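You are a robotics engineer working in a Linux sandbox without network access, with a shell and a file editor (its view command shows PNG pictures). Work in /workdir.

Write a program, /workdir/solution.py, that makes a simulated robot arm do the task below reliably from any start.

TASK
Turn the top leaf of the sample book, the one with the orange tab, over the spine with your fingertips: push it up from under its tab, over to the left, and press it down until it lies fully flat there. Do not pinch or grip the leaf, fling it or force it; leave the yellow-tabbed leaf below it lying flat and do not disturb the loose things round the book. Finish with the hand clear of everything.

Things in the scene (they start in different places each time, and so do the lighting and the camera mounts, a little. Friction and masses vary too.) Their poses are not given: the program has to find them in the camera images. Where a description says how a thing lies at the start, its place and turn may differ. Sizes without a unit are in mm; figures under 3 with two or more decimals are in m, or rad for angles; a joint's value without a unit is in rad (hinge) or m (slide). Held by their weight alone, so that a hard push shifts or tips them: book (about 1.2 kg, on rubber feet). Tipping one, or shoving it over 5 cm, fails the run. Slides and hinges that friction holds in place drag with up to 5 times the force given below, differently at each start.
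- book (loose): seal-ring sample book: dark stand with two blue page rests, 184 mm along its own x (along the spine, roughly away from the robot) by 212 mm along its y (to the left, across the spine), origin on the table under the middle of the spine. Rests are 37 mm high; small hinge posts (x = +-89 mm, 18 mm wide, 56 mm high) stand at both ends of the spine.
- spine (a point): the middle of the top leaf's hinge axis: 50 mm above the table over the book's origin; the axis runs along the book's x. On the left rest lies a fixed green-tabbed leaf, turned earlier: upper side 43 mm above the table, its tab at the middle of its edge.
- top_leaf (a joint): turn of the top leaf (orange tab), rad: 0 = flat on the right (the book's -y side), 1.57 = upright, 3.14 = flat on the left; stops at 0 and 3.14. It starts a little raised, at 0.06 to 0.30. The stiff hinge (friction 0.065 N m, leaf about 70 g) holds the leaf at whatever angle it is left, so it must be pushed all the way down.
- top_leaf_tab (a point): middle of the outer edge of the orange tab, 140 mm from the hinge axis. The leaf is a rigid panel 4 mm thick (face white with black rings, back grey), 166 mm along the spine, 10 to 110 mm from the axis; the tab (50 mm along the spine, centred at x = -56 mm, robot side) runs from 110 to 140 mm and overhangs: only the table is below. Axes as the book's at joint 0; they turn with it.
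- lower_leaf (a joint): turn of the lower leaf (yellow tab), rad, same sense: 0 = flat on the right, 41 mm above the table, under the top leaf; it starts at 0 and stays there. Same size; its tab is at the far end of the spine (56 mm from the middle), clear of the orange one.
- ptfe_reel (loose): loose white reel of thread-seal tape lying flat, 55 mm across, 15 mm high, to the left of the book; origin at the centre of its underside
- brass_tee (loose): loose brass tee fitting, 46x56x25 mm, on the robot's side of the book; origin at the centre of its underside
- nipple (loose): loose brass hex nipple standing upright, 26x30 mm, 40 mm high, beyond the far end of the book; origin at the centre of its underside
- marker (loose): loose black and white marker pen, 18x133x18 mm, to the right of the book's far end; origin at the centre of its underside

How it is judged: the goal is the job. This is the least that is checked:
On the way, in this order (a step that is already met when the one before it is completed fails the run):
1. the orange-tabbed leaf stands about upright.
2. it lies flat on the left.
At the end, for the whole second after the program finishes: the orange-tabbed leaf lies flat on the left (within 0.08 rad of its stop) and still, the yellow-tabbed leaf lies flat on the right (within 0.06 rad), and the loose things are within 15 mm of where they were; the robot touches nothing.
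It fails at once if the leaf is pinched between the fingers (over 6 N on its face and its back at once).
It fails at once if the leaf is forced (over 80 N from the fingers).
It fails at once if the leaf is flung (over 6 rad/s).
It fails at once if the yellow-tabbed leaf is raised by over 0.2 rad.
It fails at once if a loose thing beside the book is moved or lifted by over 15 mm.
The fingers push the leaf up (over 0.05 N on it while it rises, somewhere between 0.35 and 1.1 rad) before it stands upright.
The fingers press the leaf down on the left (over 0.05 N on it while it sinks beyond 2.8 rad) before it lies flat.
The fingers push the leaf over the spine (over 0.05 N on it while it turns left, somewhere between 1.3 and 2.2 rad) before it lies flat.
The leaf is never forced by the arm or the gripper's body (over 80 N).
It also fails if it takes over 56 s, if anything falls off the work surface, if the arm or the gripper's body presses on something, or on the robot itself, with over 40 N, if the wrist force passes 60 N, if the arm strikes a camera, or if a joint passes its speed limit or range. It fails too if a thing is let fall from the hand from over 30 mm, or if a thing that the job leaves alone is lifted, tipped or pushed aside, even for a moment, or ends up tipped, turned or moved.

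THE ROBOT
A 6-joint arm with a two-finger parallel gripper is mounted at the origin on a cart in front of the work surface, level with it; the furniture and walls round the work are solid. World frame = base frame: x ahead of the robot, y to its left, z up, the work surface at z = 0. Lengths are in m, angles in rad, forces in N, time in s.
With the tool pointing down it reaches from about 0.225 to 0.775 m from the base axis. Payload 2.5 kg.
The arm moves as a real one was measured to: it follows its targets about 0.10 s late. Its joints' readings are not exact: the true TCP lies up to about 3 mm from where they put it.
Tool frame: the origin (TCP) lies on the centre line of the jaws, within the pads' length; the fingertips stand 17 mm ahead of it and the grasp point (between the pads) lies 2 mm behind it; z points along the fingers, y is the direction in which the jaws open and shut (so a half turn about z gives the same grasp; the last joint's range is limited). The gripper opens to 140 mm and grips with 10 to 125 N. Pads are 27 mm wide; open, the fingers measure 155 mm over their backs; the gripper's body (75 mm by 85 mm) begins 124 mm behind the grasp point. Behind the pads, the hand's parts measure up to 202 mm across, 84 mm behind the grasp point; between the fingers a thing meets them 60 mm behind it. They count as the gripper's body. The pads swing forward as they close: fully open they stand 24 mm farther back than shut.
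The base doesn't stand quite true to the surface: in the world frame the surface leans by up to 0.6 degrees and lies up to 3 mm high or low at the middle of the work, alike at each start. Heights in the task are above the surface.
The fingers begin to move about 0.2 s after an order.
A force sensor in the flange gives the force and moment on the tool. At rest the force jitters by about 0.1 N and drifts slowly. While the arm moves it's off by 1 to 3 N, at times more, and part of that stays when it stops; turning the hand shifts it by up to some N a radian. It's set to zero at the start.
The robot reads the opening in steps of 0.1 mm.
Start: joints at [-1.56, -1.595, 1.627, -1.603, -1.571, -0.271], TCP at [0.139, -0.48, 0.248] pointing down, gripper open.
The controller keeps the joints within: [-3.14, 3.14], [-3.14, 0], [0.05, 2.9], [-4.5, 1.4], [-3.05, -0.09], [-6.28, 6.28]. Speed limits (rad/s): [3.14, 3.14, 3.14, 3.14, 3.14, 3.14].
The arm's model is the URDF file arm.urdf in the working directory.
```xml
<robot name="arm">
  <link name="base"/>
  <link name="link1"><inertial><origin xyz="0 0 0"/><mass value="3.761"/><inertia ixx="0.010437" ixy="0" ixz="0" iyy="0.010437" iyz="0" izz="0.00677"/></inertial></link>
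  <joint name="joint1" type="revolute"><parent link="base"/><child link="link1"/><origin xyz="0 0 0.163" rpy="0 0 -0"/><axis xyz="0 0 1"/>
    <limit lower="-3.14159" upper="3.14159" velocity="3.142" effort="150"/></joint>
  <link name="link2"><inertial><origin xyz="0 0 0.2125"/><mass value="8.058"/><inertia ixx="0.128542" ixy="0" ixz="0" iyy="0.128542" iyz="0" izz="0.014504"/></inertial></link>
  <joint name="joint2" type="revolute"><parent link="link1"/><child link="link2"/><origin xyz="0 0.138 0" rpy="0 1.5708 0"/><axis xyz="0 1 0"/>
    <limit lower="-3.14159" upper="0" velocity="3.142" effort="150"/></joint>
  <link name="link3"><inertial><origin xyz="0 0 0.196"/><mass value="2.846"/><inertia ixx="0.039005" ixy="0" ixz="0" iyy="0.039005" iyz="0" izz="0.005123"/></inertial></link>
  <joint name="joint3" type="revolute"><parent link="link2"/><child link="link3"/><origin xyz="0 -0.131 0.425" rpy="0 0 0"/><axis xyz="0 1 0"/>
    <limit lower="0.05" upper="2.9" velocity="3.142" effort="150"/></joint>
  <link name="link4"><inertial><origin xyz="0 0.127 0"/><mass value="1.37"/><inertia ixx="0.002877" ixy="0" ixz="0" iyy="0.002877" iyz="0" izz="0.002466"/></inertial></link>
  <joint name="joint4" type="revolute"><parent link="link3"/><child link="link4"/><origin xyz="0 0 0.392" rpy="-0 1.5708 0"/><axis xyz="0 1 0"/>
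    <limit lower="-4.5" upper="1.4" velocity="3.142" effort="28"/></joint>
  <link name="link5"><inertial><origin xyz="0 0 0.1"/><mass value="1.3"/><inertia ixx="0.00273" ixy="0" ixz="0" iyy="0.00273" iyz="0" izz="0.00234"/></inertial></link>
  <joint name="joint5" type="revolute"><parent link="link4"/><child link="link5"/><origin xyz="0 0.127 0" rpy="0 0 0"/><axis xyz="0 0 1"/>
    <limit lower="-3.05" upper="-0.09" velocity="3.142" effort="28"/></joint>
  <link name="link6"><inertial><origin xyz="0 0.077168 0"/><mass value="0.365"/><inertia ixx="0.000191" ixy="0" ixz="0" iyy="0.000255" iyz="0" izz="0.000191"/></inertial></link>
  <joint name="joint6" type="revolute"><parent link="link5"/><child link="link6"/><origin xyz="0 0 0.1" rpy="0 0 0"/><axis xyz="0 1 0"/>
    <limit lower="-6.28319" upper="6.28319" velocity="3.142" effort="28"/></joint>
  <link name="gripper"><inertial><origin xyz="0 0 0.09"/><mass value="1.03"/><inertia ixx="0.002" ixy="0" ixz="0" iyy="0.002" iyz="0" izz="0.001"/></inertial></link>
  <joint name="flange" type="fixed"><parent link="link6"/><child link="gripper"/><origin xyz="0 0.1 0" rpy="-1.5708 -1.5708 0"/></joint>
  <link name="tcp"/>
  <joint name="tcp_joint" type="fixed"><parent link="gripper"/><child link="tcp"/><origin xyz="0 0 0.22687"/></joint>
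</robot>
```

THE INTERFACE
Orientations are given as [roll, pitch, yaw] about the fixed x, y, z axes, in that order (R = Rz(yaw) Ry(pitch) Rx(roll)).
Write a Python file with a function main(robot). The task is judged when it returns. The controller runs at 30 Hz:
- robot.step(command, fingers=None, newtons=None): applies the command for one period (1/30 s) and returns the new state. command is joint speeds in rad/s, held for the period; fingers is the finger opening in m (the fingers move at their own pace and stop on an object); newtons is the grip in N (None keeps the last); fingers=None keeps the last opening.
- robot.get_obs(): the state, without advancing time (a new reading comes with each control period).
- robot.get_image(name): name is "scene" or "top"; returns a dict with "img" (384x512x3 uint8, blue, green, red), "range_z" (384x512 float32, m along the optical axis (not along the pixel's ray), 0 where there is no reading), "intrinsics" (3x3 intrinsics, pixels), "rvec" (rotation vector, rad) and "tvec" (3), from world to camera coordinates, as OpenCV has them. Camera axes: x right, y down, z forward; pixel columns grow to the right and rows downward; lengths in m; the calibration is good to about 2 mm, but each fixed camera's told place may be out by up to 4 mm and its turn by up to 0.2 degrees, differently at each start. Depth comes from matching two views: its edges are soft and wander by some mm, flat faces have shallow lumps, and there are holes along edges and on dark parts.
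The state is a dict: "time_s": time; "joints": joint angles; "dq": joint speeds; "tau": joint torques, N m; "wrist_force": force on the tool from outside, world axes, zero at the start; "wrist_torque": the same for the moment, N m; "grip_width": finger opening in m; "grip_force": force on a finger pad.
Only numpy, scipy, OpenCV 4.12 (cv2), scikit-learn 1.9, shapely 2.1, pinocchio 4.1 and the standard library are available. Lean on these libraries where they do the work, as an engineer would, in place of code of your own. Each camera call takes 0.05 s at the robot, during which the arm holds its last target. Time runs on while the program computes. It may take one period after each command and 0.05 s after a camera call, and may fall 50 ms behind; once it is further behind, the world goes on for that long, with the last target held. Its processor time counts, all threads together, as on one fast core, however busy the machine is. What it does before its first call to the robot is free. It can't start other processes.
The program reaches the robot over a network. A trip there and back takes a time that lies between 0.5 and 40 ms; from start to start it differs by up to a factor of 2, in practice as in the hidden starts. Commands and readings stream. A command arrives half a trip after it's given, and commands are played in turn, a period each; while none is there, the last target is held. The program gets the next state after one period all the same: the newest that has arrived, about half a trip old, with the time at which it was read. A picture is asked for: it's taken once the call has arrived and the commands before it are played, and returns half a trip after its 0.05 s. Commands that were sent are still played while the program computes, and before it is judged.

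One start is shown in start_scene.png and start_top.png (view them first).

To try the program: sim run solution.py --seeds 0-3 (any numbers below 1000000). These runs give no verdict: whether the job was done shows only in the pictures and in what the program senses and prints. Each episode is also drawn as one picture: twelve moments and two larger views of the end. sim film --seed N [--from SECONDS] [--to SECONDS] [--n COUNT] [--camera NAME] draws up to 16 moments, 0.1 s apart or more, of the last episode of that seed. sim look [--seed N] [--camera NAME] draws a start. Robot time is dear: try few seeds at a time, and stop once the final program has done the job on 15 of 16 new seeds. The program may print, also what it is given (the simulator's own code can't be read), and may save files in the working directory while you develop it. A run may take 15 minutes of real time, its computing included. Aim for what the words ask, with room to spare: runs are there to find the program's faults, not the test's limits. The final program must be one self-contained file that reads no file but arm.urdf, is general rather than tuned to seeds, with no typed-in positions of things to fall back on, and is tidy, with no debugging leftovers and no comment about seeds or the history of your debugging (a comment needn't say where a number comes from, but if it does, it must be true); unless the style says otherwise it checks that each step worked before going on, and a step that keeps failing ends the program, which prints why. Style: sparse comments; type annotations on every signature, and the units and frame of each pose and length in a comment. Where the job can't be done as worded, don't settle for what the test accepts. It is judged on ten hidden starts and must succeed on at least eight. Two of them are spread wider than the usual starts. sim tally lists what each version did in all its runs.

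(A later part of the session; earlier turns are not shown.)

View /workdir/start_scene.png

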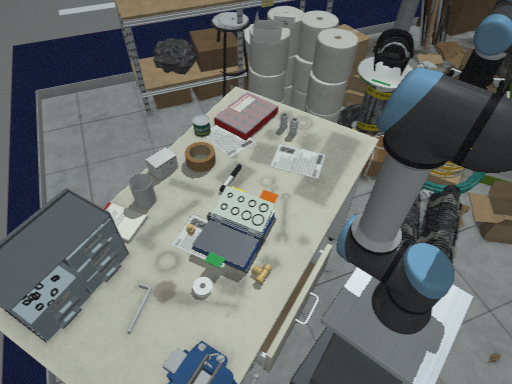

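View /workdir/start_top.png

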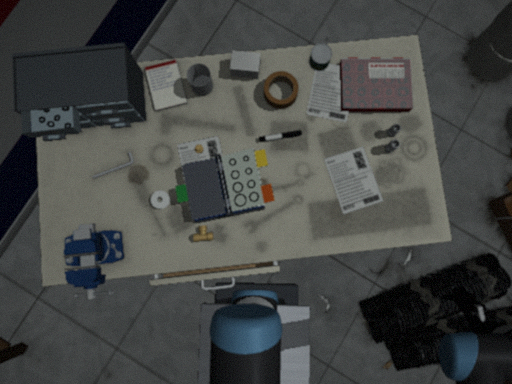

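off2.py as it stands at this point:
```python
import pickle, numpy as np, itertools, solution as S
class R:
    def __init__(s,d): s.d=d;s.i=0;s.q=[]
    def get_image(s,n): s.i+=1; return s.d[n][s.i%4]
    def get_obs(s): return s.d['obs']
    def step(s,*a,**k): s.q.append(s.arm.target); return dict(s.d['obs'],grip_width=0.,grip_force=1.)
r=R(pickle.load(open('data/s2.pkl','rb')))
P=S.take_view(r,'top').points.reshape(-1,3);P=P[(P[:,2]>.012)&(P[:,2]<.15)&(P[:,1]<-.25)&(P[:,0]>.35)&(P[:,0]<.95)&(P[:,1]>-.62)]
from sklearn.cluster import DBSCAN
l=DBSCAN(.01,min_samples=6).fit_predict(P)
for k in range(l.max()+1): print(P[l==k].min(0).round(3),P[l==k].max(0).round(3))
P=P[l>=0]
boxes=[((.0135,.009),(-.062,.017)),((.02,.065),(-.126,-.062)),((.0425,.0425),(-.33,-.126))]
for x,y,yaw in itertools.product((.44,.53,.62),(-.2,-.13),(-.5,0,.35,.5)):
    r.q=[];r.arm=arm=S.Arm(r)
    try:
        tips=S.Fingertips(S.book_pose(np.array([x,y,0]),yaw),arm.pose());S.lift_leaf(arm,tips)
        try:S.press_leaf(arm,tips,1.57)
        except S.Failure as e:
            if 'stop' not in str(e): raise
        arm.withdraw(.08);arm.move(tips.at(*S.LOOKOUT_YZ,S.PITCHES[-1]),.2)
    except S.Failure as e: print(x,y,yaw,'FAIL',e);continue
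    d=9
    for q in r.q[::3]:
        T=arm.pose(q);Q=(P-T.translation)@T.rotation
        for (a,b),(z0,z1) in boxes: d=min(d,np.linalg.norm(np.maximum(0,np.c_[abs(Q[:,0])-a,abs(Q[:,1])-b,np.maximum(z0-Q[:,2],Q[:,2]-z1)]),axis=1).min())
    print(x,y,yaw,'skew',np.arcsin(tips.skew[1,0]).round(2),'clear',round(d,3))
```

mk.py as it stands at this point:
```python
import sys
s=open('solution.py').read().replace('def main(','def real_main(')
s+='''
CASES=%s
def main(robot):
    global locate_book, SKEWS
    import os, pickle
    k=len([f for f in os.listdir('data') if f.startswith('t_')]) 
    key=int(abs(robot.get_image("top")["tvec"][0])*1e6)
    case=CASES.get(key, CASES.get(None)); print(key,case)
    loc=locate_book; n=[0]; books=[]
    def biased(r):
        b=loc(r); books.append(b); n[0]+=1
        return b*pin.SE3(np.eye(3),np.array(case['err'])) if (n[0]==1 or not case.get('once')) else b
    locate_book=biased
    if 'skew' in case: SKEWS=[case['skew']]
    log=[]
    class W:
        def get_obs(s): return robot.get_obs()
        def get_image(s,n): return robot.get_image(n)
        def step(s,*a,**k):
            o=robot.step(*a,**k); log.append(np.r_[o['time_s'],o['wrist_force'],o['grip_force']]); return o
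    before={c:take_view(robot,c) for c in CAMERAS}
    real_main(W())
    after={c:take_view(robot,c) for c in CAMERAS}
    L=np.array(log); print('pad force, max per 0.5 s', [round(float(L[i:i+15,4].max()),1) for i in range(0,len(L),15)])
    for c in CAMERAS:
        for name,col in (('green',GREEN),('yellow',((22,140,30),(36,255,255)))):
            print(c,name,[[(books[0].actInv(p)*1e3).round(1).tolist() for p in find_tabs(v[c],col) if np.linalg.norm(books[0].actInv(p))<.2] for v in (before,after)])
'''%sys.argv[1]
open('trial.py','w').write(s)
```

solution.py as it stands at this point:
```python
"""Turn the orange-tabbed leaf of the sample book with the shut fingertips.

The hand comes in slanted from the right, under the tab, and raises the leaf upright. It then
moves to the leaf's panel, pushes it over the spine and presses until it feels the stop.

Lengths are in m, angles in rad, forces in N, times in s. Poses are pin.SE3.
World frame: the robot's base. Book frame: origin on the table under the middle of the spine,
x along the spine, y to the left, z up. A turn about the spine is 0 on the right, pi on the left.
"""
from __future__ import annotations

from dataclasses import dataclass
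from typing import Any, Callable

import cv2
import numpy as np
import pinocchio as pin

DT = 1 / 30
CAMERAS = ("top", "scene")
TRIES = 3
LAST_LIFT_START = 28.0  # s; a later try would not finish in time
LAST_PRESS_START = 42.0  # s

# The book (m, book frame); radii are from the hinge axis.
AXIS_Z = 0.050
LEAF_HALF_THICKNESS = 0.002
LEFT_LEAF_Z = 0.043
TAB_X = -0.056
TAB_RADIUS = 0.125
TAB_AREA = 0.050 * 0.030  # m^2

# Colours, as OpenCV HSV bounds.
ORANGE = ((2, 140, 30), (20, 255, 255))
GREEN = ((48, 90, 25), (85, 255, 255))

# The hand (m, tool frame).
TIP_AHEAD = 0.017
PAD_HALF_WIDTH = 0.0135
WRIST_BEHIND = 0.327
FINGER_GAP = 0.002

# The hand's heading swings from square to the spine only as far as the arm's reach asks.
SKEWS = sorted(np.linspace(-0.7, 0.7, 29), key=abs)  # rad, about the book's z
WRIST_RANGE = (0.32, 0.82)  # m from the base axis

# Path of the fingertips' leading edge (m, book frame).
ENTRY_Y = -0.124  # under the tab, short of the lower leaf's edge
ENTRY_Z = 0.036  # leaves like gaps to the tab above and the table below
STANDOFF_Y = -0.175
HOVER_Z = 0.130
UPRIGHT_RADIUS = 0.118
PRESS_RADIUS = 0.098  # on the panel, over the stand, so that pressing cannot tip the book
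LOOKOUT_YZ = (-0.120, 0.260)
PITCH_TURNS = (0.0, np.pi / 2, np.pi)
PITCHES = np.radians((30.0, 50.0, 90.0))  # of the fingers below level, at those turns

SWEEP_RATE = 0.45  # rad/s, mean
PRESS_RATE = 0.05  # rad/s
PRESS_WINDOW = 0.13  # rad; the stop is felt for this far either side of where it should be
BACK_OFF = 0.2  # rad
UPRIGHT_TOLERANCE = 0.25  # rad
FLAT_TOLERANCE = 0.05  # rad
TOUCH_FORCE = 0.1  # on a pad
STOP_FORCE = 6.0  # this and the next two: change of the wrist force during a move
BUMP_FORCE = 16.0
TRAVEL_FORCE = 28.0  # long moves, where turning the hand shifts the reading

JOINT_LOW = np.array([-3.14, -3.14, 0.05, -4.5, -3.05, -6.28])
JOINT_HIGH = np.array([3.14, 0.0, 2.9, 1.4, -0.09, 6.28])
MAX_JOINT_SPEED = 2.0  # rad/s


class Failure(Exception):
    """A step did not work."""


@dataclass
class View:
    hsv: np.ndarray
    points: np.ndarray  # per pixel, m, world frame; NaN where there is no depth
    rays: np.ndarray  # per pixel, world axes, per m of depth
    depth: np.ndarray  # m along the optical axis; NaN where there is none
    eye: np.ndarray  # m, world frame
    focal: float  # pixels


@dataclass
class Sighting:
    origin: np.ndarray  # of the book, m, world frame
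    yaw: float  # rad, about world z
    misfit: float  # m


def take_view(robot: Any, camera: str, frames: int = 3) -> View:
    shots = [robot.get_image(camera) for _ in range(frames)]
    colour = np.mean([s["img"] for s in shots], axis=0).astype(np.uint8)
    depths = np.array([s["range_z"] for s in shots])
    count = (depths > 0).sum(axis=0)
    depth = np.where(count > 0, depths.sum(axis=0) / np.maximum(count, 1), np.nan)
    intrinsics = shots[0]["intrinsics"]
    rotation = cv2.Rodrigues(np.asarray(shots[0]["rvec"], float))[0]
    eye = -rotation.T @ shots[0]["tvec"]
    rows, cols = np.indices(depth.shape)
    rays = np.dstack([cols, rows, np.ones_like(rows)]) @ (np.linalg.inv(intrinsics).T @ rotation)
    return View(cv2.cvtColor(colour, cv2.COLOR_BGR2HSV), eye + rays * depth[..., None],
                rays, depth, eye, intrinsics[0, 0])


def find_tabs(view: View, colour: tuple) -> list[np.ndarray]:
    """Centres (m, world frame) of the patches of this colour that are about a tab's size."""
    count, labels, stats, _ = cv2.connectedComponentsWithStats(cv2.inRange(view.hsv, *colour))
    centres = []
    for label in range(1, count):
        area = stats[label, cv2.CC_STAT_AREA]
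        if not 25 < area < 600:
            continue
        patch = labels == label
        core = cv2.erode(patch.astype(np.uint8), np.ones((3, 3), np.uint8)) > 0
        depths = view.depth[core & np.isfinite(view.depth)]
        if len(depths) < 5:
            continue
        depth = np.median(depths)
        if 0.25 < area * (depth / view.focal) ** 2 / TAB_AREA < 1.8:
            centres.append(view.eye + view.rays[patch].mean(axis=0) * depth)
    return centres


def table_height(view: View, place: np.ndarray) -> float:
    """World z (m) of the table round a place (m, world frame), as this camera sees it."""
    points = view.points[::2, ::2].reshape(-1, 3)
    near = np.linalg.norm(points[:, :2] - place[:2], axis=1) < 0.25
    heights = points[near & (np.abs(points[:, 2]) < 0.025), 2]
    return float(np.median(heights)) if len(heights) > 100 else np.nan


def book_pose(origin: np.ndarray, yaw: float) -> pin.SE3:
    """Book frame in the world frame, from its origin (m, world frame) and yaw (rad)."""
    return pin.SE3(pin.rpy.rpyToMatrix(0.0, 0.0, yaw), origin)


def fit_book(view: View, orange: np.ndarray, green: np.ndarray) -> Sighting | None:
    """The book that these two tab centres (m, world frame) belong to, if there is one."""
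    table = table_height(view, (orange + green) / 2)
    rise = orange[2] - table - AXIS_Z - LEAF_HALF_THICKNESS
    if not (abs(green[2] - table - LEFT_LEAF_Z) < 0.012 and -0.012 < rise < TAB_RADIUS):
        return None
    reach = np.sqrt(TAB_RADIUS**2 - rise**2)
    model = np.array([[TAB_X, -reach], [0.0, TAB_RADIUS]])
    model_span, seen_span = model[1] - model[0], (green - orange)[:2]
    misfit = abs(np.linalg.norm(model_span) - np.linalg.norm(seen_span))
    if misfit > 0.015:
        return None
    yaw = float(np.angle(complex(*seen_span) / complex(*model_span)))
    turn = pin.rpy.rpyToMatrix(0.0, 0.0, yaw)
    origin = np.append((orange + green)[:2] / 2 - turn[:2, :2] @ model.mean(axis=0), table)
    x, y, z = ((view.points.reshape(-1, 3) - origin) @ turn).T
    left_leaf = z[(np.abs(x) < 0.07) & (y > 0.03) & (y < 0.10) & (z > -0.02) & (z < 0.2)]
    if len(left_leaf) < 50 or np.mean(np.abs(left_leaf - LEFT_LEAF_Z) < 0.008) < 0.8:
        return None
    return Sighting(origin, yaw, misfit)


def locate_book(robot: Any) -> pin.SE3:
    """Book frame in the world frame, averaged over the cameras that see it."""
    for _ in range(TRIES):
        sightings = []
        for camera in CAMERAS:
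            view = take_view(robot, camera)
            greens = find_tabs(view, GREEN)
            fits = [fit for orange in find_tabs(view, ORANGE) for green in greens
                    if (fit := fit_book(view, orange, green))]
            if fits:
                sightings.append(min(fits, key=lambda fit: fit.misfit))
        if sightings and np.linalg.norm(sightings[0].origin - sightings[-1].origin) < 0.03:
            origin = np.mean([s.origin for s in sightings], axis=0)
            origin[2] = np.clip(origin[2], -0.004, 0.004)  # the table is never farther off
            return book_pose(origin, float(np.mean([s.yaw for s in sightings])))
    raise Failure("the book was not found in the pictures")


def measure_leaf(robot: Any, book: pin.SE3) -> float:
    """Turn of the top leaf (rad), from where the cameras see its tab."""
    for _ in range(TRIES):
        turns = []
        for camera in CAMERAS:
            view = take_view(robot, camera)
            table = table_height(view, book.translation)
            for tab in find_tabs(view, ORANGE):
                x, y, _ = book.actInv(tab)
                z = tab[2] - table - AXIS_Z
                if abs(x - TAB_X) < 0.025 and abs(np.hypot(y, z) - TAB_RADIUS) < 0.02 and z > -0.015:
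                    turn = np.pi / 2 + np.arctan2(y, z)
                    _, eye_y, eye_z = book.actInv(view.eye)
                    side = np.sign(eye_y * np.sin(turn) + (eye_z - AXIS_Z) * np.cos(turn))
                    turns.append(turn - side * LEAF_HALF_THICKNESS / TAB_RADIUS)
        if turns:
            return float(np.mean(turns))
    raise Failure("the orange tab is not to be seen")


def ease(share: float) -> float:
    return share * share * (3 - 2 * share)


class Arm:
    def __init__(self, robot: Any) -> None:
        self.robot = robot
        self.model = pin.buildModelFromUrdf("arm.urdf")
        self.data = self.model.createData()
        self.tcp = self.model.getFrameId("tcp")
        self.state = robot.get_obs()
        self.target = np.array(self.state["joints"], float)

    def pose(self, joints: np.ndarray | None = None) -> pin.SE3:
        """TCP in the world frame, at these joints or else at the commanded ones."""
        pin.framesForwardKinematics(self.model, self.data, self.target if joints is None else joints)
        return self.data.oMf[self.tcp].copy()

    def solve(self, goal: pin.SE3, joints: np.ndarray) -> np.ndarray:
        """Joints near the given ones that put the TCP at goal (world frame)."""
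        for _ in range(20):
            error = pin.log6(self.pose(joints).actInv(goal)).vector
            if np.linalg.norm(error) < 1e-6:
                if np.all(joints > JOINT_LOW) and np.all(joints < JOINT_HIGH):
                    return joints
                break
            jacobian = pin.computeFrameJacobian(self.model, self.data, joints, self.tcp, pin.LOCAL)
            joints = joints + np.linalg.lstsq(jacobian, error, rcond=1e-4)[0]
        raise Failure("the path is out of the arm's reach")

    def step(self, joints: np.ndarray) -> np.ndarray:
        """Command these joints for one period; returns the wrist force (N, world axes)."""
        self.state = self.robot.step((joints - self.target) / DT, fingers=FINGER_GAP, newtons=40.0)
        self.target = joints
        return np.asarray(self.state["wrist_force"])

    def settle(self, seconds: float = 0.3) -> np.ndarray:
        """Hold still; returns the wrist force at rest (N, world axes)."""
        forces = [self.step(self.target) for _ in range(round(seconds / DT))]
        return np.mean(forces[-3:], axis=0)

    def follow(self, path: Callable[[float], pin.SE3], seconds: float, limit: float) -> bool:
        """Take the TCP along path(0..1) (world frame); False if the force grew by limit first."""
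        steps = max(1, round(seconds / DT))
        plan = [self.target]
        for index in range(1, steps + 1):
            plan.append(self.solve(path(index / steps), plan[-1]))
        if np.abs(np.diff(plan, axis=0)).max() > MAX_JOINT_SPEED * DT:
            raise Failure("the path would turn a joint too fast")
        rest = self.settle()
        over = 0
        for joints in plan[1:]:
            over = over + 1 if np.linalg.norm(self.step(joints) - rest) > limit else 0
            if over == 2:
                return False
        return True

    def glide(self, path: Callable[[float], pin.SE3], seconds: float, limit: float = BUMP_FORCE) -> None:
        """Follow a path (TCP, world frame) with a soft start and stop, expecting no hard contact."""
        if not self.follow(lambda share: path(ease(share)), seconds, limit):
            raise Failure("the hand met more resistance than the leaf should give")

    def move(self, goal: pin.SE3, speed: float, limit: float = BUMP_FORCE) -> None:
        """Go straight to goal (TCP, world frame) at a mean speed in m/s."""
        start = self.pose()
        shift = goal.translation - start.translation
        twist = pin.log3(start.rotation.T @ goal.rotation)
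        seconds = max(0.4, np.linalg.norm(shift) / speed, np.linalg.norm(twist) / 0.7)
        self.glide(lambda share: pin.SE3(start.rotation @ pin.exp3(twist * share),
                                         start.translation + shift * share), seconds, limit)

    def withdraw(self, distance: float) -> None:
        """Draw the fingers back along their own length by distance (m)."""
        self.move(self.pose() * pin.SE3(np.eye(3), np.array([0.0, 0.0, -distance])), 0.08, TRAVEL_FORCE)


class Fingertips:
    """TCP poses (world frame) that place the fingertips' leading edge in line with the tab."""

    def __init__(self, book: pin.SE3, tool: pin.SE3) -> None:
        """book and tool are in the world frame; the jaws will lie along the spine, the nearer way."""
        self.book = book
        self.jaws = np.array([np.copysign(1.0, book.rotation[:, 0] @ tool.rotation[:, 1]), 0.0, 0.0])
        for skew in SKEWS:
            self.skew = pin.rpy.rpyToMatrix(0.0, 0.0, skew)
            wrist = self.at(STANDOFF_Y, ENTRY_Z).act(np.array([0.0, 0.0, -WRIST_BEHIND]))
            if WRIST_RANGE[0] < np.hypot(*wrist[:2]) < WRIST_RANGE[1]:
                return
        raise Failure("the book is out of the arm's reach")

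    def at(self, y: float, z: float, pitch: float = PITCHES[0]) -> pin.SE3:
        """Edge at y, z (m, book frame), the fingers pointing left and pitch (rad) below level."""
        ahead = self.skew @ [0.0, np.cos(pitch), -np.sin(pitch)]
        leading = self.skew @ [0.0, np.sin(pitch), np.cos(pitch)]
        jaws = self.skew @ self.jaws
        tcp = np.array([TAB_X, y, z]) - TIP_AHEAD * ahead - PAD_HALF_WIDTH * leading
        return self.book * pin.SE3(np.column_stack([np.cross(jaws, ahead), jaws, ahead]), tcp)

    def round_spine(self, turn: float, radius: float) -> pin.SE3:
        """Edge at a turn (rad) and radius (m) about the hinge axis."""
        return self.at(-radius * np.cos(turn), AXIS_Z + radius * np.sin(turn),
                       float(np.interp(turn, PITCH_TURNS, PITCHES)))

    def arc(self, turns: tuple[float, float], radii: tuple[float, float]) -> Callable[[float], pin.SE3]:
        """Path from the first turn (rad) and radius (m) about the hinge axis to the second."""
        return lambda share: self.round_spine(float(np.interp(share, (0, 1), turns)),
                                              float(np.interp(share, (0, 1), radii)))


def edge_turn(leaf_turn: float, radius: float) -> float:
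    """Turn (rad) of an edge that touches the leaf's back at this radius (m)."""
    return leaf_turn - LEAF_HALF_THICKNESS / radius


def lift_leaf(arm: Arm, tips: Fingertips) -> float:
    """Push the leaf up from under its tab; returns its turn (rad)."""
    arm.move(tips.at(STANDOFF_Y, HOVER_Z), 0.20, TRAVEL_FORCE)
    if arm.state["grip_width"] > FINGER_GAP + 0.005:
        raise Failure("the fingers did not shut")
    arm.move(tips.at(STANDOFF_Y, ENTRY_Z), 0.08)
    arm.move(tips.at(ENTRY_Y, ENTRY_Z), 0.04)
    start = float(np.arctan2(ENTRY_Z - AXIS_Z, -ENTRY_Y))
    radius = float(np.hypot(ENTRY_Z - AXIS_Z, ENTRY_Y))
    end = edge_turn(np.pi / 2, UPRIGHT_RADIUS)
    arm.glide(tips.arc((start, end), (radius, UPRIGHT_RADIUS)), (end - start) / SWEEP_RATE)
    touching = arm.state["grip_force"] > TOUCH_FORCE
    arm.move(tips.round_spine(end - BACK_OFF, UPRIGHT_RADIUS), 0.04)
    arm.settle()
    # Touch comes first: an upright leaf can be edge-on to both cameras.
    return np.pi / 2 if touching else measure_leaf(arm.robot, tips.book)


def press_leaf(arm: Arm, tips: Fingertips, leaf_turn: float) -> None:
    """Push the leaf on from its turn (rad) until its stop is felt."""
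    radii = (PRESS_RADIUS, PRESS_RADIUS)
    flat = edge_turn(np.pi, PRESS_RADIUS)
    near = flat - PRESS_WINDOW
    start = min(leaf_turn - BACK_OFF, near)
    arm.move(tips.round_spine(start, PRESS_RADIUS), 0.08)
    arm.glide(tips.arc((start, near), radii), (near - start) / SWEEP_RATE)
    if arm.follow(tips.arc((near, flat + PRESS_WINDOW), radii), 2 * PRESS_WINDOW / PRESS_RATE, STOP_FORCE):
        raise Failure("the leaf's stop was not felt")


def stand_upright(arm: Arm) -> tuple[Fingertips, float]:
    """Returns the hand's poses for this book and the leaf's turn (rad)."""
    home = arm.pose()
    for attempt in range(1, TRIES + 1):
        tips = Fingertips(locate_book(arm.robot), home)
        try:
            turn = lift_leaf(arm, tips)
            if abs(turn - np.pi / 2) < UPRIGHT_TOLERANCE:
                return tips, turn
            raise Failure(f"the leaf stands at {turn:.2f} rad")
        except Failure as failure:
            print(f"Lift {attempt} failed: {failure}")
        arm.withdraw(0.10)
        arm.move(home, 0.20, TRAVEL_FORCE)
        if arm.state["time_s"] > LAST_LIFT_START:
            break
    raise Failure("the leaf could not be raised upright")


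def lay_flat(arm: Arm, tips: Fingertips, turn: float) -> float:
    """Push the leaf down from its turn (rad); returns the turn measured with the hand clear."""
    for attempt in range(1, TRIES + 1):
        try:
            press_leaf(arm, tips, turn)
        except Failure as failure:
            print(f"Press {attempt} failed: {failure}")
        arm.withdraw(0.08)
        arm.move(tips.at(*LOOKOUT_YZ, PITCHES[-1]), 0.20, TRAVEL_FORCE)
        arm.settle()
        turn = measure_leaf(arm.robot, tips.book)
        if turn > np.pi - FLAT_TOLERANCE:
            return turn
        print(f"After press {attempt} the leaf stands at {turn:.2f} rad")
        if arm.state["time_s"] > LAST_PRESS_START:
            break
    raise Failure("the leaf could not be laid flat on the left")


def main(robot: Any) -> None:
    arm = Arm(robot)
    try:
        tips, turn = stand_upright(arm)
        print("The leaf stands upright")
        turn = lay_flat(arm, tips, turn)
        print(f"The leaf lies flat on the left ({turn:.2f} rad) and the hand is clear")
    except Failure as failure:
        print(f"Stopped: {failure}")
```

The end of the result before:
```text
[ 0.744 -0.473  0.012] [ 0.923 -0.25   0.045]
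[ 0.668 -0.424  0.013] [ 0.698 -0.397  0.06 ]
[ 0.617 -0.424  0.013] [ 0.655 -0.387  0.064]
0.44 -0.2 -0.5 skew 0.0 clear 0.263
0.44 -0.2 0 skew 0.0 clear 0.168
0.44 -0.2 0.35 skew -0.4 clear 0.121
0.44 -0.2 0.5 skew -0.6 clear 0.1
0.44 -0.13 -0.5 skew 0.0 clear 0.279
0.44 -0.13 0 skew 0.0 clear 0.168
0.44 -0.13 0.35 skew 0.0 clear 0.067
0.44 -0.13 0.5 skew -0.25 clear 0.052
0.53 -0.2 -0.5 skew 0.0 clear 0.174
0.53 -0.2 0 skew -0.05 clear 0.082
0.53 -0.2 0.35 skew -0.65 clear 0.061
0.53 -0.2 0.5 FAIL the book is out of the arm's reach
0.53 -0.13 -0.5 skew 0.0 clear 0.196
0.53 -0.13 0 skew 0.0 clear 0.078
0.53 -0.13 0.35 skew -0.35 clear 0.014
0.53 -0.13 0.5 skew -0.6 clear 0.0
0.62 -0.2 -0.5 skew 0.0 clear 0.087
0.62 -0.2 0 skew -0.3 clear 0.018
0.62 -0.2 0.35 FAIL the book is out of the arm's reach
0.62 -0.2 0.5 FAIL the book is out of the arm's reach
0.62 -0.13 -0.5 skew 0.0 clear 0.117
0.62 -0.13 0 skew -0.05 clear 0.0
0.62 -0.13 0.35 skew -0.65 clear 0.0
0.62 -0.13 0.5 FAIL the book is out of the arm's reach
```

```bash
cd /workdir; python - <<'E'
import cv2,glob,numpy as np,pickle
im0=pickle.load(open('data/s2.pkl','rb'))['top'][0];K=im0['intrinsics'];R=cv2.Rodrigues(im0['rvec'])[0];e=-R.T@im0['tvec']
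def w(p):
    d=R.T@np.linalg.solve(K,[p[0]*512/600,p[1]*512/600,1]);return (e+d*(.045-e[2])/d[2])[:2]
for s in range(100,116):
    h=cv2.cvtColor(cv2.imread(glob.glob(f'pics/film_*_{s}.png')[0])[675:,:600],cv2.COLOR_BGR2HSV)
    o=[]
    for lo,hi in(((48,120,25),(85,255,255)),((5,175,60),(19,255,255))):
        m=cv2.inRange(h,lo,hi);m[:130]=0;m[310:]=0;m[:,:150]=0;m[:,380:]=0
        n,L,st,c=cv2.connectedComponentsWithStats(m);o.append(w(c[1+st[1:,4].argmax()]) if n>1 else np.full(2,np.nan))
    d=o[0]-o[1];yaw=np.arctan2(d[1],d[0]);print(s,(o[0]-.125*np.array([-np.sin(yaw),np.cos(yaw)])).round(2),round(yaw,2))
E
for p in 40 45; do echo pitch $p; sed "s/^r=R(/S.PITCHES[0]=np.radians($p);S.Fingertips.at.__defaults__=(S.PITCHES[0],);S.STANDOFF_Y=-.165;S.ENTRY_Z=.031\nr=R(/; s/(-.2,-.13)/(-.19,-.13)/; s/(.44,.53,.62)/(.53,.58,.63)/; s/(-.5,0,.35,.5)/(0,.2,.35,.5)/" off2.py > off3.py; python off3.py | tail -24; done
```

```text
100 [0.48 0.17] 0.08
101 [ 0.44 -0.05] -0.44
102 [0.49 0.06] 0.28
103 [ 0.46 -0.03] -0.02
104 [0.47 0.06] -0.09
105 [0.51 0.07] -0.29
106 [ 0.44 -0.  ] 0.27
107 [ 0.54 -0.04] -0.07
108 [0.5  0.14] -0.13
109 [0.44 0.2 ] 0.19
110 [0.51 0.03] -0.06
111 [ 0.43 -0.1 ] -0.34
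112 [0.49 0.13] -0.17
113 [0.5  0.05] 0.08
114 [ 0.46 -0.06] -0.15
115 [0.47 0.15] -0.05
pitch 40
0.53 -0.19 0 skew 0.0 clear 0.078
0.53 -0.19 0.2 skew -0.2 clear 0.051
0.53 -0.19 0.35 skew -0.45 clear 0.039
0.53 -0.19 0.5 skew -0.65 clear 0.024
0.53 -0.13 0 skew 0.0 clear 0.08
0.53 -0.13 0.2 skew 0.0 clear 0.029
0.53 -0.13 0.35 skew -0.15 clear 0.01
0.53 -0.13 0.5 skew -0.45 clear 0.0
0.58 -0.19 0 skew 0.0 clear 0.028
0.58 -0.19 0.2 skew -0.35 clear 0.017
0.58 -0.19 0.35 skew -0.6 clear 0.01
0.58 -0.19 0.5 FAIL the book is out of the arm's reach
0.58 -0.13 0 skew 0.0 clear 0.031
0.58 -0.13 0.2 skew -0.1 clear 0.001
0.58 -0.13 0.35 skew -0.4 clear 0.0
0.58 -0.13 0.5 skew -0.6 clear 0.0
0.63 -0.19 0 skew -0.2 clear 0.0
0.63 -0.19 0.2 skew -0.5 clear 0.001
0.63 -0.19 0.35 FAIL the book is out of the arm's reach
0.63 -0.19 0.5 FAIL the book is out of the arm's reach
0.63 -0.13 0 skew 0.0 clear 0.002
0.63 -0.13 0.2 skew -0.3 clear 0.0
0.63 -0.13 0.35 skew -0.55 clear 0.0
0.63 -0.13 0.5 FAIL the book is out of the arm's reach
pitch 45
0.53 -0.19 0 skew 0.0 clear 0.079
0.53 -0.19 0.2 skew -0.1 clear 0.043
0.53 -0.19 0.35 skew -0.35 clear 0.031
0.53 -0.19 0.5 skew -0.6 clear 0.021
0.53 -0.13 0 skew 0.0 clear 0.081
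0.53 -0.13 0.2 skew 0.0 clear 0.035
0.53 -0.13 0.35 skew -0.05 clear 0.021
0.53 -0.13 0.5 skew -0.35 clear 0.012
0.58 -0.19 0 skew 0.0 clear 0.029
0.58 -0.19 0.2 skew -0.3 clear 0.013
0.58 -0.19 0.35 skew -0.55 clear 0.009
0.58 -0.19 0.5 FAIL the book is out of the arm's reach
0.58 -0.13 0 skew 0.0 clear 0.034
0.58 -0.13 0.2 skew -0.05 clear 0.011
0.58 -0.13 0.35 skew -0.3 clear 0.005
0.58 -0.13 0.5 skew -0.55 clear 0.005
0.63 -0.19 0 skew -0.1 clear 0.0
0.63 -0.19 0.2 skew -0.45 clear 0.002
0.63 -0.19 0.35 skew -0.7 clear 0.0
0.63 -0.19 0.5 FAIL the book is out of the arm's reach
0.63 -0.13 0 skew 0.0 clear 0.01
0.63 -0.13 0.2 skew -0.25 clear 0.004
0.63 -0.13 0.35 skew -0.5 clear 0.003
0.63 -0.13 0.5 FAIL the book is out of the arm's reach
```

```bash
cd /workdir; sed "s/(-.2,-.13)/(-.10,-.05,0)/; s/(.44,.53,.62)/(.5,.55,.6)/; s/(-.5,0,.35,.5)/(0,.2,.37)/" off2.py > off3.py; python off3.py | tail -27
```

```text
0.5 -0.1 0 skew 0.0 clear 0.109
0.5 -0.1 0.2 skew 0.0 clear 0.05
0.5 -0.1 0.37 skew -0.15 clear 0.018
0.5 -0.05 0 skew 0.0 clear 0.115
0.5 -0.05 0.2 skew 0.0 clear 0.063
0.5 -0.05 0.37 skew 0.0 clear 0.015
0.5 0 0 skew 0.0 clear 0.136
0.5 0 0.2 skew 0.0 clear 0.064
0.5 0 0.37 skew 0.0 clear 0.037
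0.55 -0.1 0 skew 0.0 clear 0.059
0.55 -0.1 0.2 skew -0.05 clear 0.008
0.55 -0.1 0.37 skew -0.35 clear 0.0
0.55 -0.05 0 skew 0.0 clear 0.069
0.55 -0.05 0.2 skew 0.0 clear 0.015
0.55 -0.05 0.37 skew -0.2 clear 0.002
0.55 0 0 skew 0.0 clear 0.088
0.55 0 0.2 skew 0.0 clear 0.033
0.55 0 0.37 skew 0.0 clear 0.028
0.6 -0.1 0 skew 0.0 clear 0.011
0.6 -0.1 0.2 skew -0.25 clear 0.0
0.6 -0.1 0.37 skew -0.5 clear 0.0
0.6 -0.05 0 skew 0.0 clear 0.033
0.6 -0.05 0.2 skew -0.1 clear 0.0
0.6 -0.05 0.37 skew -0.35 clear 0.0
0.6 0 0 skew 0.0 clear 0.045
0.6 0 0.2 skew 0.0 clear 0.026
0.6 0 0.37 skew -0.25 clear 0.023
```

```bash
cd /workdir; cp solution.py v4.py; python - <<'E'
s=open('solution.py').read()
def rep(a,b):
    global s
    assert a in s,a
    s=s.replace(a,b)
rep('''TAB_RADIUS = 0.125
''','''TAB_RADIUS = 0.125
TAB_EDGE_RADIUS = 0.140
LOWEST_TAB_Z = 0.056  # underside of its edge, at the least turn it starts with
''')
rep('''FINGER_GAP = 0.002

# The hand's heading swings from square to the spine only as far as the arm's reach asks.
SKEWS = sorted(np.linspace(-0.7, 0.7, 29), key=abs)  # rad, about the book's z
WRIST_RANGE = (0.32, 0.82)  # m from the base axis
''','''FINGER_GAP = 0.002
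HAND_BOXES = np.array([  # lowest and highest corners of the shut hand's pads, links and body
    [(-0.014, -0.009, -0.062), (0.014, 0.009, 0.017)],
    [(-0.020, -0.065, -0.126), (0.020, 0.065, -0.062)],
    [(-0.043, -0.043, -0.330), (0.043, 0.043, -0.126)],
])

# The hand comes in low and square to the spine, unless its reach or things in the way forbid it.
ENTRY_PITCHES = np.radians((30.0, 35.0, 40.0, 45.0))  # rad, of the fingers below level
SKEWS = np.linspace(-0.7, 0.7, 29)  # rad, about the book's z
WRIST_RANGE = (0.32, 0.82)  # m from the base axis
CLEARANCE = 0.020  # m
''')
rep('''ENTRY_Z = 0.036  # leaves like gaps to the tab above and the table below
STANDOFF_Y = -0.175''','STANDOFF_Y = -0.165')
rep('''PITCH_TURNS = (0.0, np.pi / 2, np.pi)
PITCHES = np.radians((30.0, 50.0, 90.0))  # of the fingers below level, at those turns
''','''UPRIGHT_PITCH = np.radians(50.0)
FLAT_PITCH = np.radians(90.0)
''')
rep('''def measure_leaf(''','''def find_clutter(robot: Any, book: pin.SE3) -> np.ndarray:
    """Points (m, world frame) on the things that stand to the right of the book."""
    view = take_view(robot, "top")
    x, y, _ = np.moveaxis((view.points - book.translation) @ book.rotation, -1, 0)
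    height = view.points[..., 2] - table_height(view, book.translation)
    on_book = (np.abs(x) < 0.11) & (y > -0.16)
    raised = (height > 0.012) & (height < 0.2) & (np.abs(x) < 0.35) & (y < 0) & (y > -0.5) & ~on_book
    return view.points[cv2.medianBlur(raised.astype(np.uint8), 3).astype(bool) & raised]


def measure_leaf(''')
a=s.index('    def __init__(self, book');b=s.index('        ahead = self.skew')
s=s[:a]+'''    def __init__(self, book: pin.SE3, tool: pin.SE3, entry_pitch: float, skew: float) -> None:
        """book and tool are in the world frame; the jaws will lie along the spine, the nearer way."""
        self.book = book
        self.jaws = np.array([np.copysign(1.0, book.rotation[:, 0] @ tool.rotation[:, 1]), 0.0, 0.0])
        self.skew = pin.rpy.rpyToMatrix(0.0, 0.0, skew)
        self.entry_pitch = entry_pitch
        above = (TAB_EDGE_RADIUS + ENTRY_Y) * np.tan(entry_pitch)
        below = 2 * PAD_HALF_WIDTH * np.cos(entry_pitch)
        self.entry_z = (LOWEST_TAB_Z - above + below) / 2  # m, book frame; midway between tab and table
        self.hover = self.at(STANDOFF_Y, HOVER_Z, entry_pitch)
        self.standoff = self.at(STANDOFF_Y, self.entry_z, entry_pitch)
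        self.entry = self.at(ENTRY_Y, self.entry_z, entry_pitch)

    def at(self, y: float, z: float, pitch: float) -> pin.SE3:
        """Edge at y, z (m, book frame), the fingers pointing left and pitch (rad) below level."""
'''+s[b:]
rep('''        return self.at(-radius * np.cos(turn), AXIS_Z + radius * np.sin(turn),
                       float(np.interp(turn, PITCH_TURNS, PITCHES)))
''','''        pitch = np.interp(turn, (0.0, np.pi / 2, np.pi), (self.entry_pitch, UPRIGHT_PITCH, FLAT_PITCH))
        return self.at(-radius * np.cos(turn), AXIS_Z + radius * np.sin(turn), float(pitch))
''')
rep('''def edge_turn(''','''def hand_gap(tool: pin.SE3, clutter: np.ndarray) -> float:
    """Least distance (m) from the hand at this TCP pose to the points (both in the world frame)."""
    points = ((clutter - tool.translation) @ tool.rotation)[:, None]
    outside = points - np.clip(points, HAND_BOXES[:, 0], HAND_BOXES[:, 1])
    return float(np.linalg.norm(outside, axis=-1).min(initial=np.inf))


def plan_entry(book: pin.SE3, tool: pin.SE3, clutter: np.ndarray) -> Fingertips:
    """The plainest way in under the tab that is clear, or else the clearest (all in the world frame)."""
    best, best_gap = None, 0.0
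    for pitch, skew in sorted(product(ENTRY_PITCHES, SKEWS), key=lambda way: 2 * way[0] + abs(way[1])):
        tips = Fingertips(book, tool, pitch, skew)
        wrist = tips.standoff.act(np.array([0.0, 0.0, -WRIST_BEHIND]))
        if not WRIST_RANGE[0] < np.hypot(*wrist[:2]) < WRIST_RANGE[1]:
            continue
        gap = min(hand_gap(pose, clutter) for pose in (tips.standoff, tips.entry))
        if gap > CLEARANCE:
            return tips
        if gap > best_gap:
            best, best_gap = tips, gap
    if best is None:
        raise Failure("there is no clear way to the tab within the arm's reach")
    return best


def edge_turn(''')
rep("from typing","from itertools import product\nfrom typing")
rep("tips.at(STANDOFF_Y, HOVER_Z)","tips.hover");rep("tips.at(STANDOFF_Y, ENTRY_Z)","tips.standoff");rep("tips.at(ENTRY_Y, ENTRY_Z)","tips.entry")
rep("ENTRY_Z - AXIS_Z","tips.entry_z - AXIS_Z");rep("PITCHES[-1]","FLAT_PITCH")
rep('''        tips = Fingertips(locate_book(arm.robot), home)
''','''        book = locate_book(arm.robot)
        tips = plan_entry(book, home, find_clutter(arm.robot, book))
''')
rep('''    def pose(self, joints: np.ndarray | None = None) -> pin.SE3:''','''    def pose(self, joints: np.ndarray | None = None) -> pin.SE3:''')
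rep("LAST_LIFT_START = 28.0","LAST_LIFT_START = 27.0")
open('solution.py','w').write(s)
s=open('off2.py').read()
s=s.replace("S.Fingertips(S.book_pose(np.array([x,y,0]),yaw),arm.pose())","S.plan_entry(S.book_pose(np.array([x,y,0]),yaw),arm.pose(),P)").replace("S.PITCHES[-1]","S.FLAT_PITCH").replace("'clear'","'pitch',np.degrees(tips.entry_pitch).round(),'clear'").replace("(-.2,-.13)","(-.15,-.10,-.05,.2)").replace("(.44,.53,.62)","(.42,.5,.55,.6)").replace("(-.5,0,.35,.5)","(-.45,0,.2,.4)")
s+='''
import time
for k in range(6):
    r=R(pickle.load(open(f'data/s{k}.pkl','rb')));b=S.locate_book(r);t=time.process_time();C=S.find_clutter(r,b);tp=S.plan_entry(b,S.Arm(r).pose(),C)
    print(k,len(C),tp.entry_pitch,tp.skew[1,0],S.hand_gap(tp.standoff,C),S.hand_gap(tp.entry,C),time.process_time()-t)
'''
open('off3.py','w').write(s)
E
python off3.py; time sim look --seed 200 --camera top
```

```text
[ 0.744 -0.473  0.012] [ 0.923 -0.25   0.045]
[ 0.668 -0.424  0.013] [ 0.698 -0.397  0.06 ]
[ 0.617 -0.424  0.013] [ 0.655 -0.387  0.064]
0.42 -0.15 -0.45 skew 0.0 pitch 30.0 clear 0.282
0.42 -0.15 0 skew 0.0 pitch 30.0 clear 0.188
0.42 -0.15 0.2 skew 0.0 pitch 30.0 clear 0.134
0.42 -0.15 0.4 skew 0.0 pitch 30.0 clear 0.077
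0.42 -0.1 -0.45 skew 0.0 pitch 30.0 clear 0.299
0.42 -0.1 0 skew 0.0 pitch 30.0 clear 0.189
0.42 -0.1 0.2 skew 0.0 pitch 30.0 clear 0.129
0.42 -0.1 0.4 skew 0.0 pitch 30.0 clear 0.076
0.42 -0.05 -0.45 skew 0.0 pitch 30.0 clear 0.32
0.42 -0.05 0 skew 0.0 pitch 30.0 clear 0.194
0.42 -0.05 0.2 skew 0.0 pitch 30.0 clear 0.139
0.42 -0.05 0.4 skew 0.0 pitch 30.0 clear 0.071
0.42 0.2 -0.45 skew 0.25 pitch 30.0 clear 0.384
0.42 0.2 0 skew 0.0 pitch 30.0 clear 0.255
0.42 0.2 0.2 skew 0.0 pitch 30.0 clear 0.185
0.42 0.2 0.4 skew 0.0 pitch 30.0 clear 0.162
0.5 -0.15 -0.45 skew 0.0 pitch 30.0 clear 0.206
0.5 -0.15 0 skew 0.0 pitch 30.0 clear 0.108
0.5 -0.15 0.2 skew -0.05 pitch 30.0 clear 0.06
0.5 -0.15 0.4 skew -0.4 pitch 30.0 clear 0.039
0.5 -0.1 -0.45 skew 0.0 pitch 30.0 clear 0.226
0.5 -0.1 0 skew 0.0 pitch 30.0 clear 0.109
0.5 -0.1 0.2 skew 0.0 pitch 30.0 clear 0.051
0.5 -0.1 0.4 skew -0.25 pitch 30.0 clear 0.024
0.5 -0.05 -0.45 skew 0.0 pitch 30.0 clear 0.248
0.5 -0.05 0 skew 0.0 pitch 30.0 clear 0.118
0.5 -0.05 0.2 skew 0.0 pitch 30.0 clear 0.064
0.5 -0.05 0.4 skew -0.15 pitch 30.0 clear 0.024
0.5 0.2 -0.45 skew 0.05 pitch 30.0 clear 0.372
0.5 0.2 0 skew 0.0 pitch 30.0 clear 0.193
0.5 0.2 0.2 skew 0.0 pitch 30.0 clear 0.148
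0.5 0.2 0.4 skew 0.0 pitch 30.0 clear 0.134
0.55 -0.15 -0.45 skew 0.0 pitch 30.0 clear 0.159
0.55 -0.15 0 skew 0.0 pitch 30.0 clear 0.058
0.55 -0.15 0.2 skew -0.25 pitch 30.0 clear 0.028
0.55 -0.15 0.4 skew -0.7 pitch 30.0 clear 0.019
0.55 -0.1 -0.45 skew 0.0 pitch 30.0 clear 0.181
0.55 -0.1 0 skew 0.0 pitch 30.0 clear 0.06
0.55 -0.1 0.2 skew -0.15 pitch 30.0 clear 0.021
0.55 -0.1 0.4 skew -0.1 pitch 45.0 clear 0.027
0.55 -0.05 -0.45 skew 0.0 pitch 30.0 clear 0.203
0.55 -0.05 0 skew 0.0 pitch 30.0 clear 0.074
0.55 -0.05 0.2 skew -0.05 pitch 30.0 clear 0.025
0.55 -0.05 0.4 skew -0.1 pitch 35.0 clear 0.021
0.55 0.2 -0.45 skew 0.0 pitch 30.0 clear 0.347
0.55 0.2 0 skew 0.0 pitch 30.0 clear 0.163
0.55 0.2 0.2 skew 0.0 pitch 30.0 clear 0.139
0.55 0.2 0.4 skew 0.0 pitch 30.0 clear 0.109
0.6 -0.15 -0.45 skew 0.0 pitch 30.0 clear 0.114
0.6 -0.15 0 skew -0.15 pitch 30.0 clear 0.021
0.6 -0.15 0.2 skew -0.7 pitch 30.0 clear 0.022
0.6 -0.15 0.4 skew -0.65 pitch 45.0 clear 0.0
0.6 -0.1 -0.45 skew 0.0 pitch 30.0 clear 0.136
0.6 -0.1 0 skew -0.1 pitch 30.0 clear 0.023
0.6 -0.1 0.2 skew 0.0 pitch 45.0 clear 0.027
0.6 -0.1 0.4 skew -0.35 pitch 45.0 clear 0.024
0.6 -0.05 -0.45 skew 0.0 pitch 30.0 clear 0.159
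0.6 -0.05 0 skew 0.0 pitch 30.0 clear 0.034
0.6 -0.05 0.2 skew 0.0 pitch 40.0 clear 0.031
0.6 -0.05 0.4 skew -0.25 pitch 40.0 clear 0.026
0.6 0.2 -0.45 skew 0.0 pitch 30.0 clear 0.307
0.6 0.2 0 skew 0.0 pitch 30.0 clear 0.142
0.6 0.2 0.2 skew 0.0 pitch 30.0 clear 0.119
0.6 0.2 0.4 skew 0.0 pitch 30.0 clear 0.096
0 2925 0.5235987755982988 0.0 0.1136792255210214 0.11679717730203042 0.13790412999999901
1 4358 0.5235987755982988 0.0 0.08850619636359087 0.09169974280761013 0.1115890970000013
2 4878 0.5235987755982988 0.0 0.09651996722961816 0.11318803721332711 0.15590511599999957
3 2983 0.5235987755982988 0.0 0.08981902757765205 0.09400365498066841 0.122742922999997
4 3140 0.5235987755982988 0.0 0.11778339342614921 0.11852616030183148 0.1133349999999993
5 2462 0.5235987755982988 0.0 0.09148232597985731 0.09810606193135801 0.11196032599999839
picture: /workdir/pics/look_1.png

real	0m4.604s
user	0m0.036s
sys	0m0.013s
```

```bash
cd /workdir; sed -i 's/best, best_gap = None, 0.0/best, best_gap = None, LEAST_CLEARANCE/; s/^CLEARANCE = 0.020  # m/CLEARANCE = 0.020  # m\nLEAST_CLEARANCE = 0.004  # m/' solution.py; mkdir -p looks; for s in $(seq 200 259); do p=$(sim look --seed $s --camera top | sed 's/picture: //'); cp $p looks/$s.png; done; python - <<'E'
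import cv2,glob,numpy as np,pickle
im0=pickle.load(open('data/s2.pkl','rb'))['top'][0];K=im0['intrinsics'];R=cv2.Rodrigues(im0['rvec'])[0];e=-R.T@im0['tvec']
out=[]
for f in sorted(glob.glob('looks/*.png')):
    im=cv2.resize(cv2.imread(f),(512,384));h=cv2.cvtColor(cv2.blur(im,(2,2)),cv2.COLOR_BGR2HSV)
    def w(p,z):
        d=R.T@np.linalg.solve(K,[p[0],p[1],1]);return (e+d*(z-e[2])/d[2])[:2]
    o=[]
    for lo,hi,z in(((48,120,25),(85,255,255),.043),((5,175,40),(19,255,255),.07)):
        m=cv2.inRange(h,lo,hi);m[:112]=0;m[262:]=0;m[:,:128]=0;m[:,400:]=0
        n,L,st,c=cv2.connectedComponentsWithStats(m);o.append(w(c[1+st[1:,4].argmax()],z) if n>1 else np.full(2,np.nan))
    d=o[0]-o[1];yaw=np.arctan2(d[1],d[0])-np.arctan2(248,56);p=o[0]-.125*np.array([-np.sin(yaw),np.cos(yaw)])
    out.append((f[6:9],*p.round(2),round(yaw,2),round(np.linalg.norm(d),3)))
for o in sorted(out,key=lambda o:-(o[1]+.3*o[3]-.6*o[2])):print(*o)
E
```

```text
211 0.54 -0.0 0.34 0.252
257 0.54 0.01 0.35 0.251
220 0.55 -0.02 0.24 0.251
259 0.53 -0.1 0.11 0.253
250 0.57 -0.03 0.07 0.256
217 0.57 -0.03 -0.03 0.252
230 0.58 -0.03 -0.07 0.257
205 0.5 0.03 0.3 0.256
222 0.47 0.01 0.27 0.258
213 0.62 0.07 -0.13 0.256
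233 0.53 0.14 0.3 0.256
201 0.54 -0.0 -0.02 0.248
203 0.55 0.03 -0.01 0.253
247 0.5 0.07 0.23 0.254
229 0.6 0.06 -0.13 0.251
208 0.5 -0.01 0.05 0.252
218 0.52 0.04 0.08 0.252
223 0.52 0.09 0.18 0.248
216 0.62 0.01 -0.33 0.251
237 0.53 0.06 0.07 0.257
255 0.5 0.13 0.3 0.251
210 0.45 0.12 0.43 0.252
253 0.56 0.05 -0.08 0.257
221 0.5 0.14 0.28 0.25
246 0.54 -0.02 -0.18 0.257
254 0.47 -0.04 -0.01 0.255
207 0.5 0.03 0.02 0.252
244 0.44 -0.11 -0.08 0.251
252 0.47 -0.07 -0.1 0.259
226 0.46 0.09 0.25 0.253
248 0.49 0.05 0.07 0.254
224 0.44 -0.04 0.05 0.254
251 0.52 0.1 0.06 0.256
206 0.48 0.02 0.03 0.251
214 0.49 0.07 0.09 0.255
238 0.43 0.15 0.45 0.262
209 0.53 0.09 -0.03 0.256
228 0.58 0.06 -0.27 0.249
212 0.49 -0.09 -0.29 0.252
215 0.58 -0.05 -0.51 0.256
249 0.55 -0.0 -0.33 0.252
232 0.5 0.02 -0.14 0.252
240 0.46 -0.15 -0.35 0.256
202 0.47 0.05 0.01 0.256
242 0.56 -0.04 -0.48 0.249
231 0.52 0.07 -0.15 0.249
200 0.59 0.04 -0.45 0.258
234 0.47 0.16 0.19 0.254
204 0.52 0.12 -0.12 0.253
219 nan nan nan nan
236 0.44 -0.03 -0.14 0.253
258 0.58 0.09 -0.37 0.255
241 0.44 -0.09 -0.3 0.253
227 0.55 0.11 -0.27 0.255
239 0.49 0.12 -0.1 0.254
256 0.58 0.13 -0.38 0.261
225 0.55 0.05 -0.47 0.247
235 0.52 -0.08 -0.63 0.251
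243 nan nan nan nan
245 nan nan nan nan
```

```bash
cd /workdir; python -c "
import cv2,numpy as np
cv2.imwrite('pics/nan.png',np.hstack([cv2.resize(cv2.imread(f'looks/{s}.png'),(512,384)) for s in (219,243,245)]))"
sed -i "s/global locate_book, SKEWS/global locate_book, SKEWS, ENTRY_PITCHES/; s/    log=\[\]/    if 'pitch' in case: ENTRY_PITCHES=[np.radians(case['pitch'])]\n    log=[]/" mk.py
python mk.py "{9021:dict(err=[0,0.003,0.003],pitch=45),11565:dict(err=[0,-0.005,-0.004],skew=-0.7)}"; sim run trial.py --seeds 0,3
```

View /workdir/pics/nan.png

```text
seed 0: ran (25.89 s)
  peaks (forces smoothed over 0.04 s; joint_speed as a share of its limit): {'wrist_N': 15.93, 'joint_speed': 0.2}
  printed:
    9021 {'err': [0, 0.003, 0.003], 'pitch': 45}
    The leaf stands upright
    The leaf lies flat on the left (3.14 rad) and the hand is clear
    pad force, max per 0.5 s [0.0, 0.0, 0.0, 0.0, 0.0, 0.0, 0.0, 0.0, 0.0, 0.0, 0.0, 0.0, 0.7, 0.7, 0.8, 0.9, 1.1, 1.1, 1.1, 1.0, 1.0, 0.0, 0.0, 0.0, 0.0, 1.2, 1.2, 1.2, 1.1, 1.1, 1.1, 1.1, 1.1, 1.1, 1.1, 1.1, 1.1, 1.1, 1.1, 7.6, 7.6, 0.0, 0.0, 0.0, 0.0, 0.0]
    top green [[[3.4, 124.6, 42.6]], [[3.7, 126.3, 43.1]]]
    top yellow [[[60.1, -124.2, 41.1]], []]
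    scene green [[[-5.2, 123.4, 42.0]], [[-3.3, 123.1, 41.5]]]
    scene yellow [[[53.1, -128.7, 41.5]], [[51.4, -124.3, 42.7]]]
seed 3: ran (24.16 s)
  peaks (forces smoothed over 0.04 s; joint_speed as a share of its limit): {'wrist_N': 16.44, 'joint_speed': 0.17}
  printed:
    11565 {'err': [0, -0.005, -0.004], 'skew': -0.7}
    The leaf stands upright
    The leaf lies flat on the left (3.15 rad) and the hand is clear
    pad force, max per 0.5 s [0.0, 0.0, 0.0, 0.0, 0.0, 0.0, 0.0, 0.0, 0.0, 0.0, 0.0, 0.0, 0.0, 0.8, 1.1, 1.2, 1.0, 1.0, 0.9, 0.9, 0.9, 0.0, 0.0, 0.0, 0.0, 1.2, 1.1, 1.0, 0.9, 0.8, 0.8, 0.8, 0.8, 0.9, 1.0, 3.9, 7.8, 0.0, 0.0, 0.0, 0.0, 0.0, 0.0]
    top green [[[-2.1, 122.4, 43.5]], [[-2.1, 124.5, 42.3]]]
    top yellow [[[53.5, -126.3, 45.1]], [[54.1, -124.3, 45.8]]]
    scene green [[[1.8, 125.7, 41.4]], [[1.7, 126.0, 41.2]]]
    scene yellow [[[58.7, -131.6, 39.8]], [[58.3, -124.4, 41.0]]]
seed 0 drawn, picture: /workdir/pics/film_30_0.png
seed 3 drawn, picture: /workdir/pics/film_30_3.png
2 run
```

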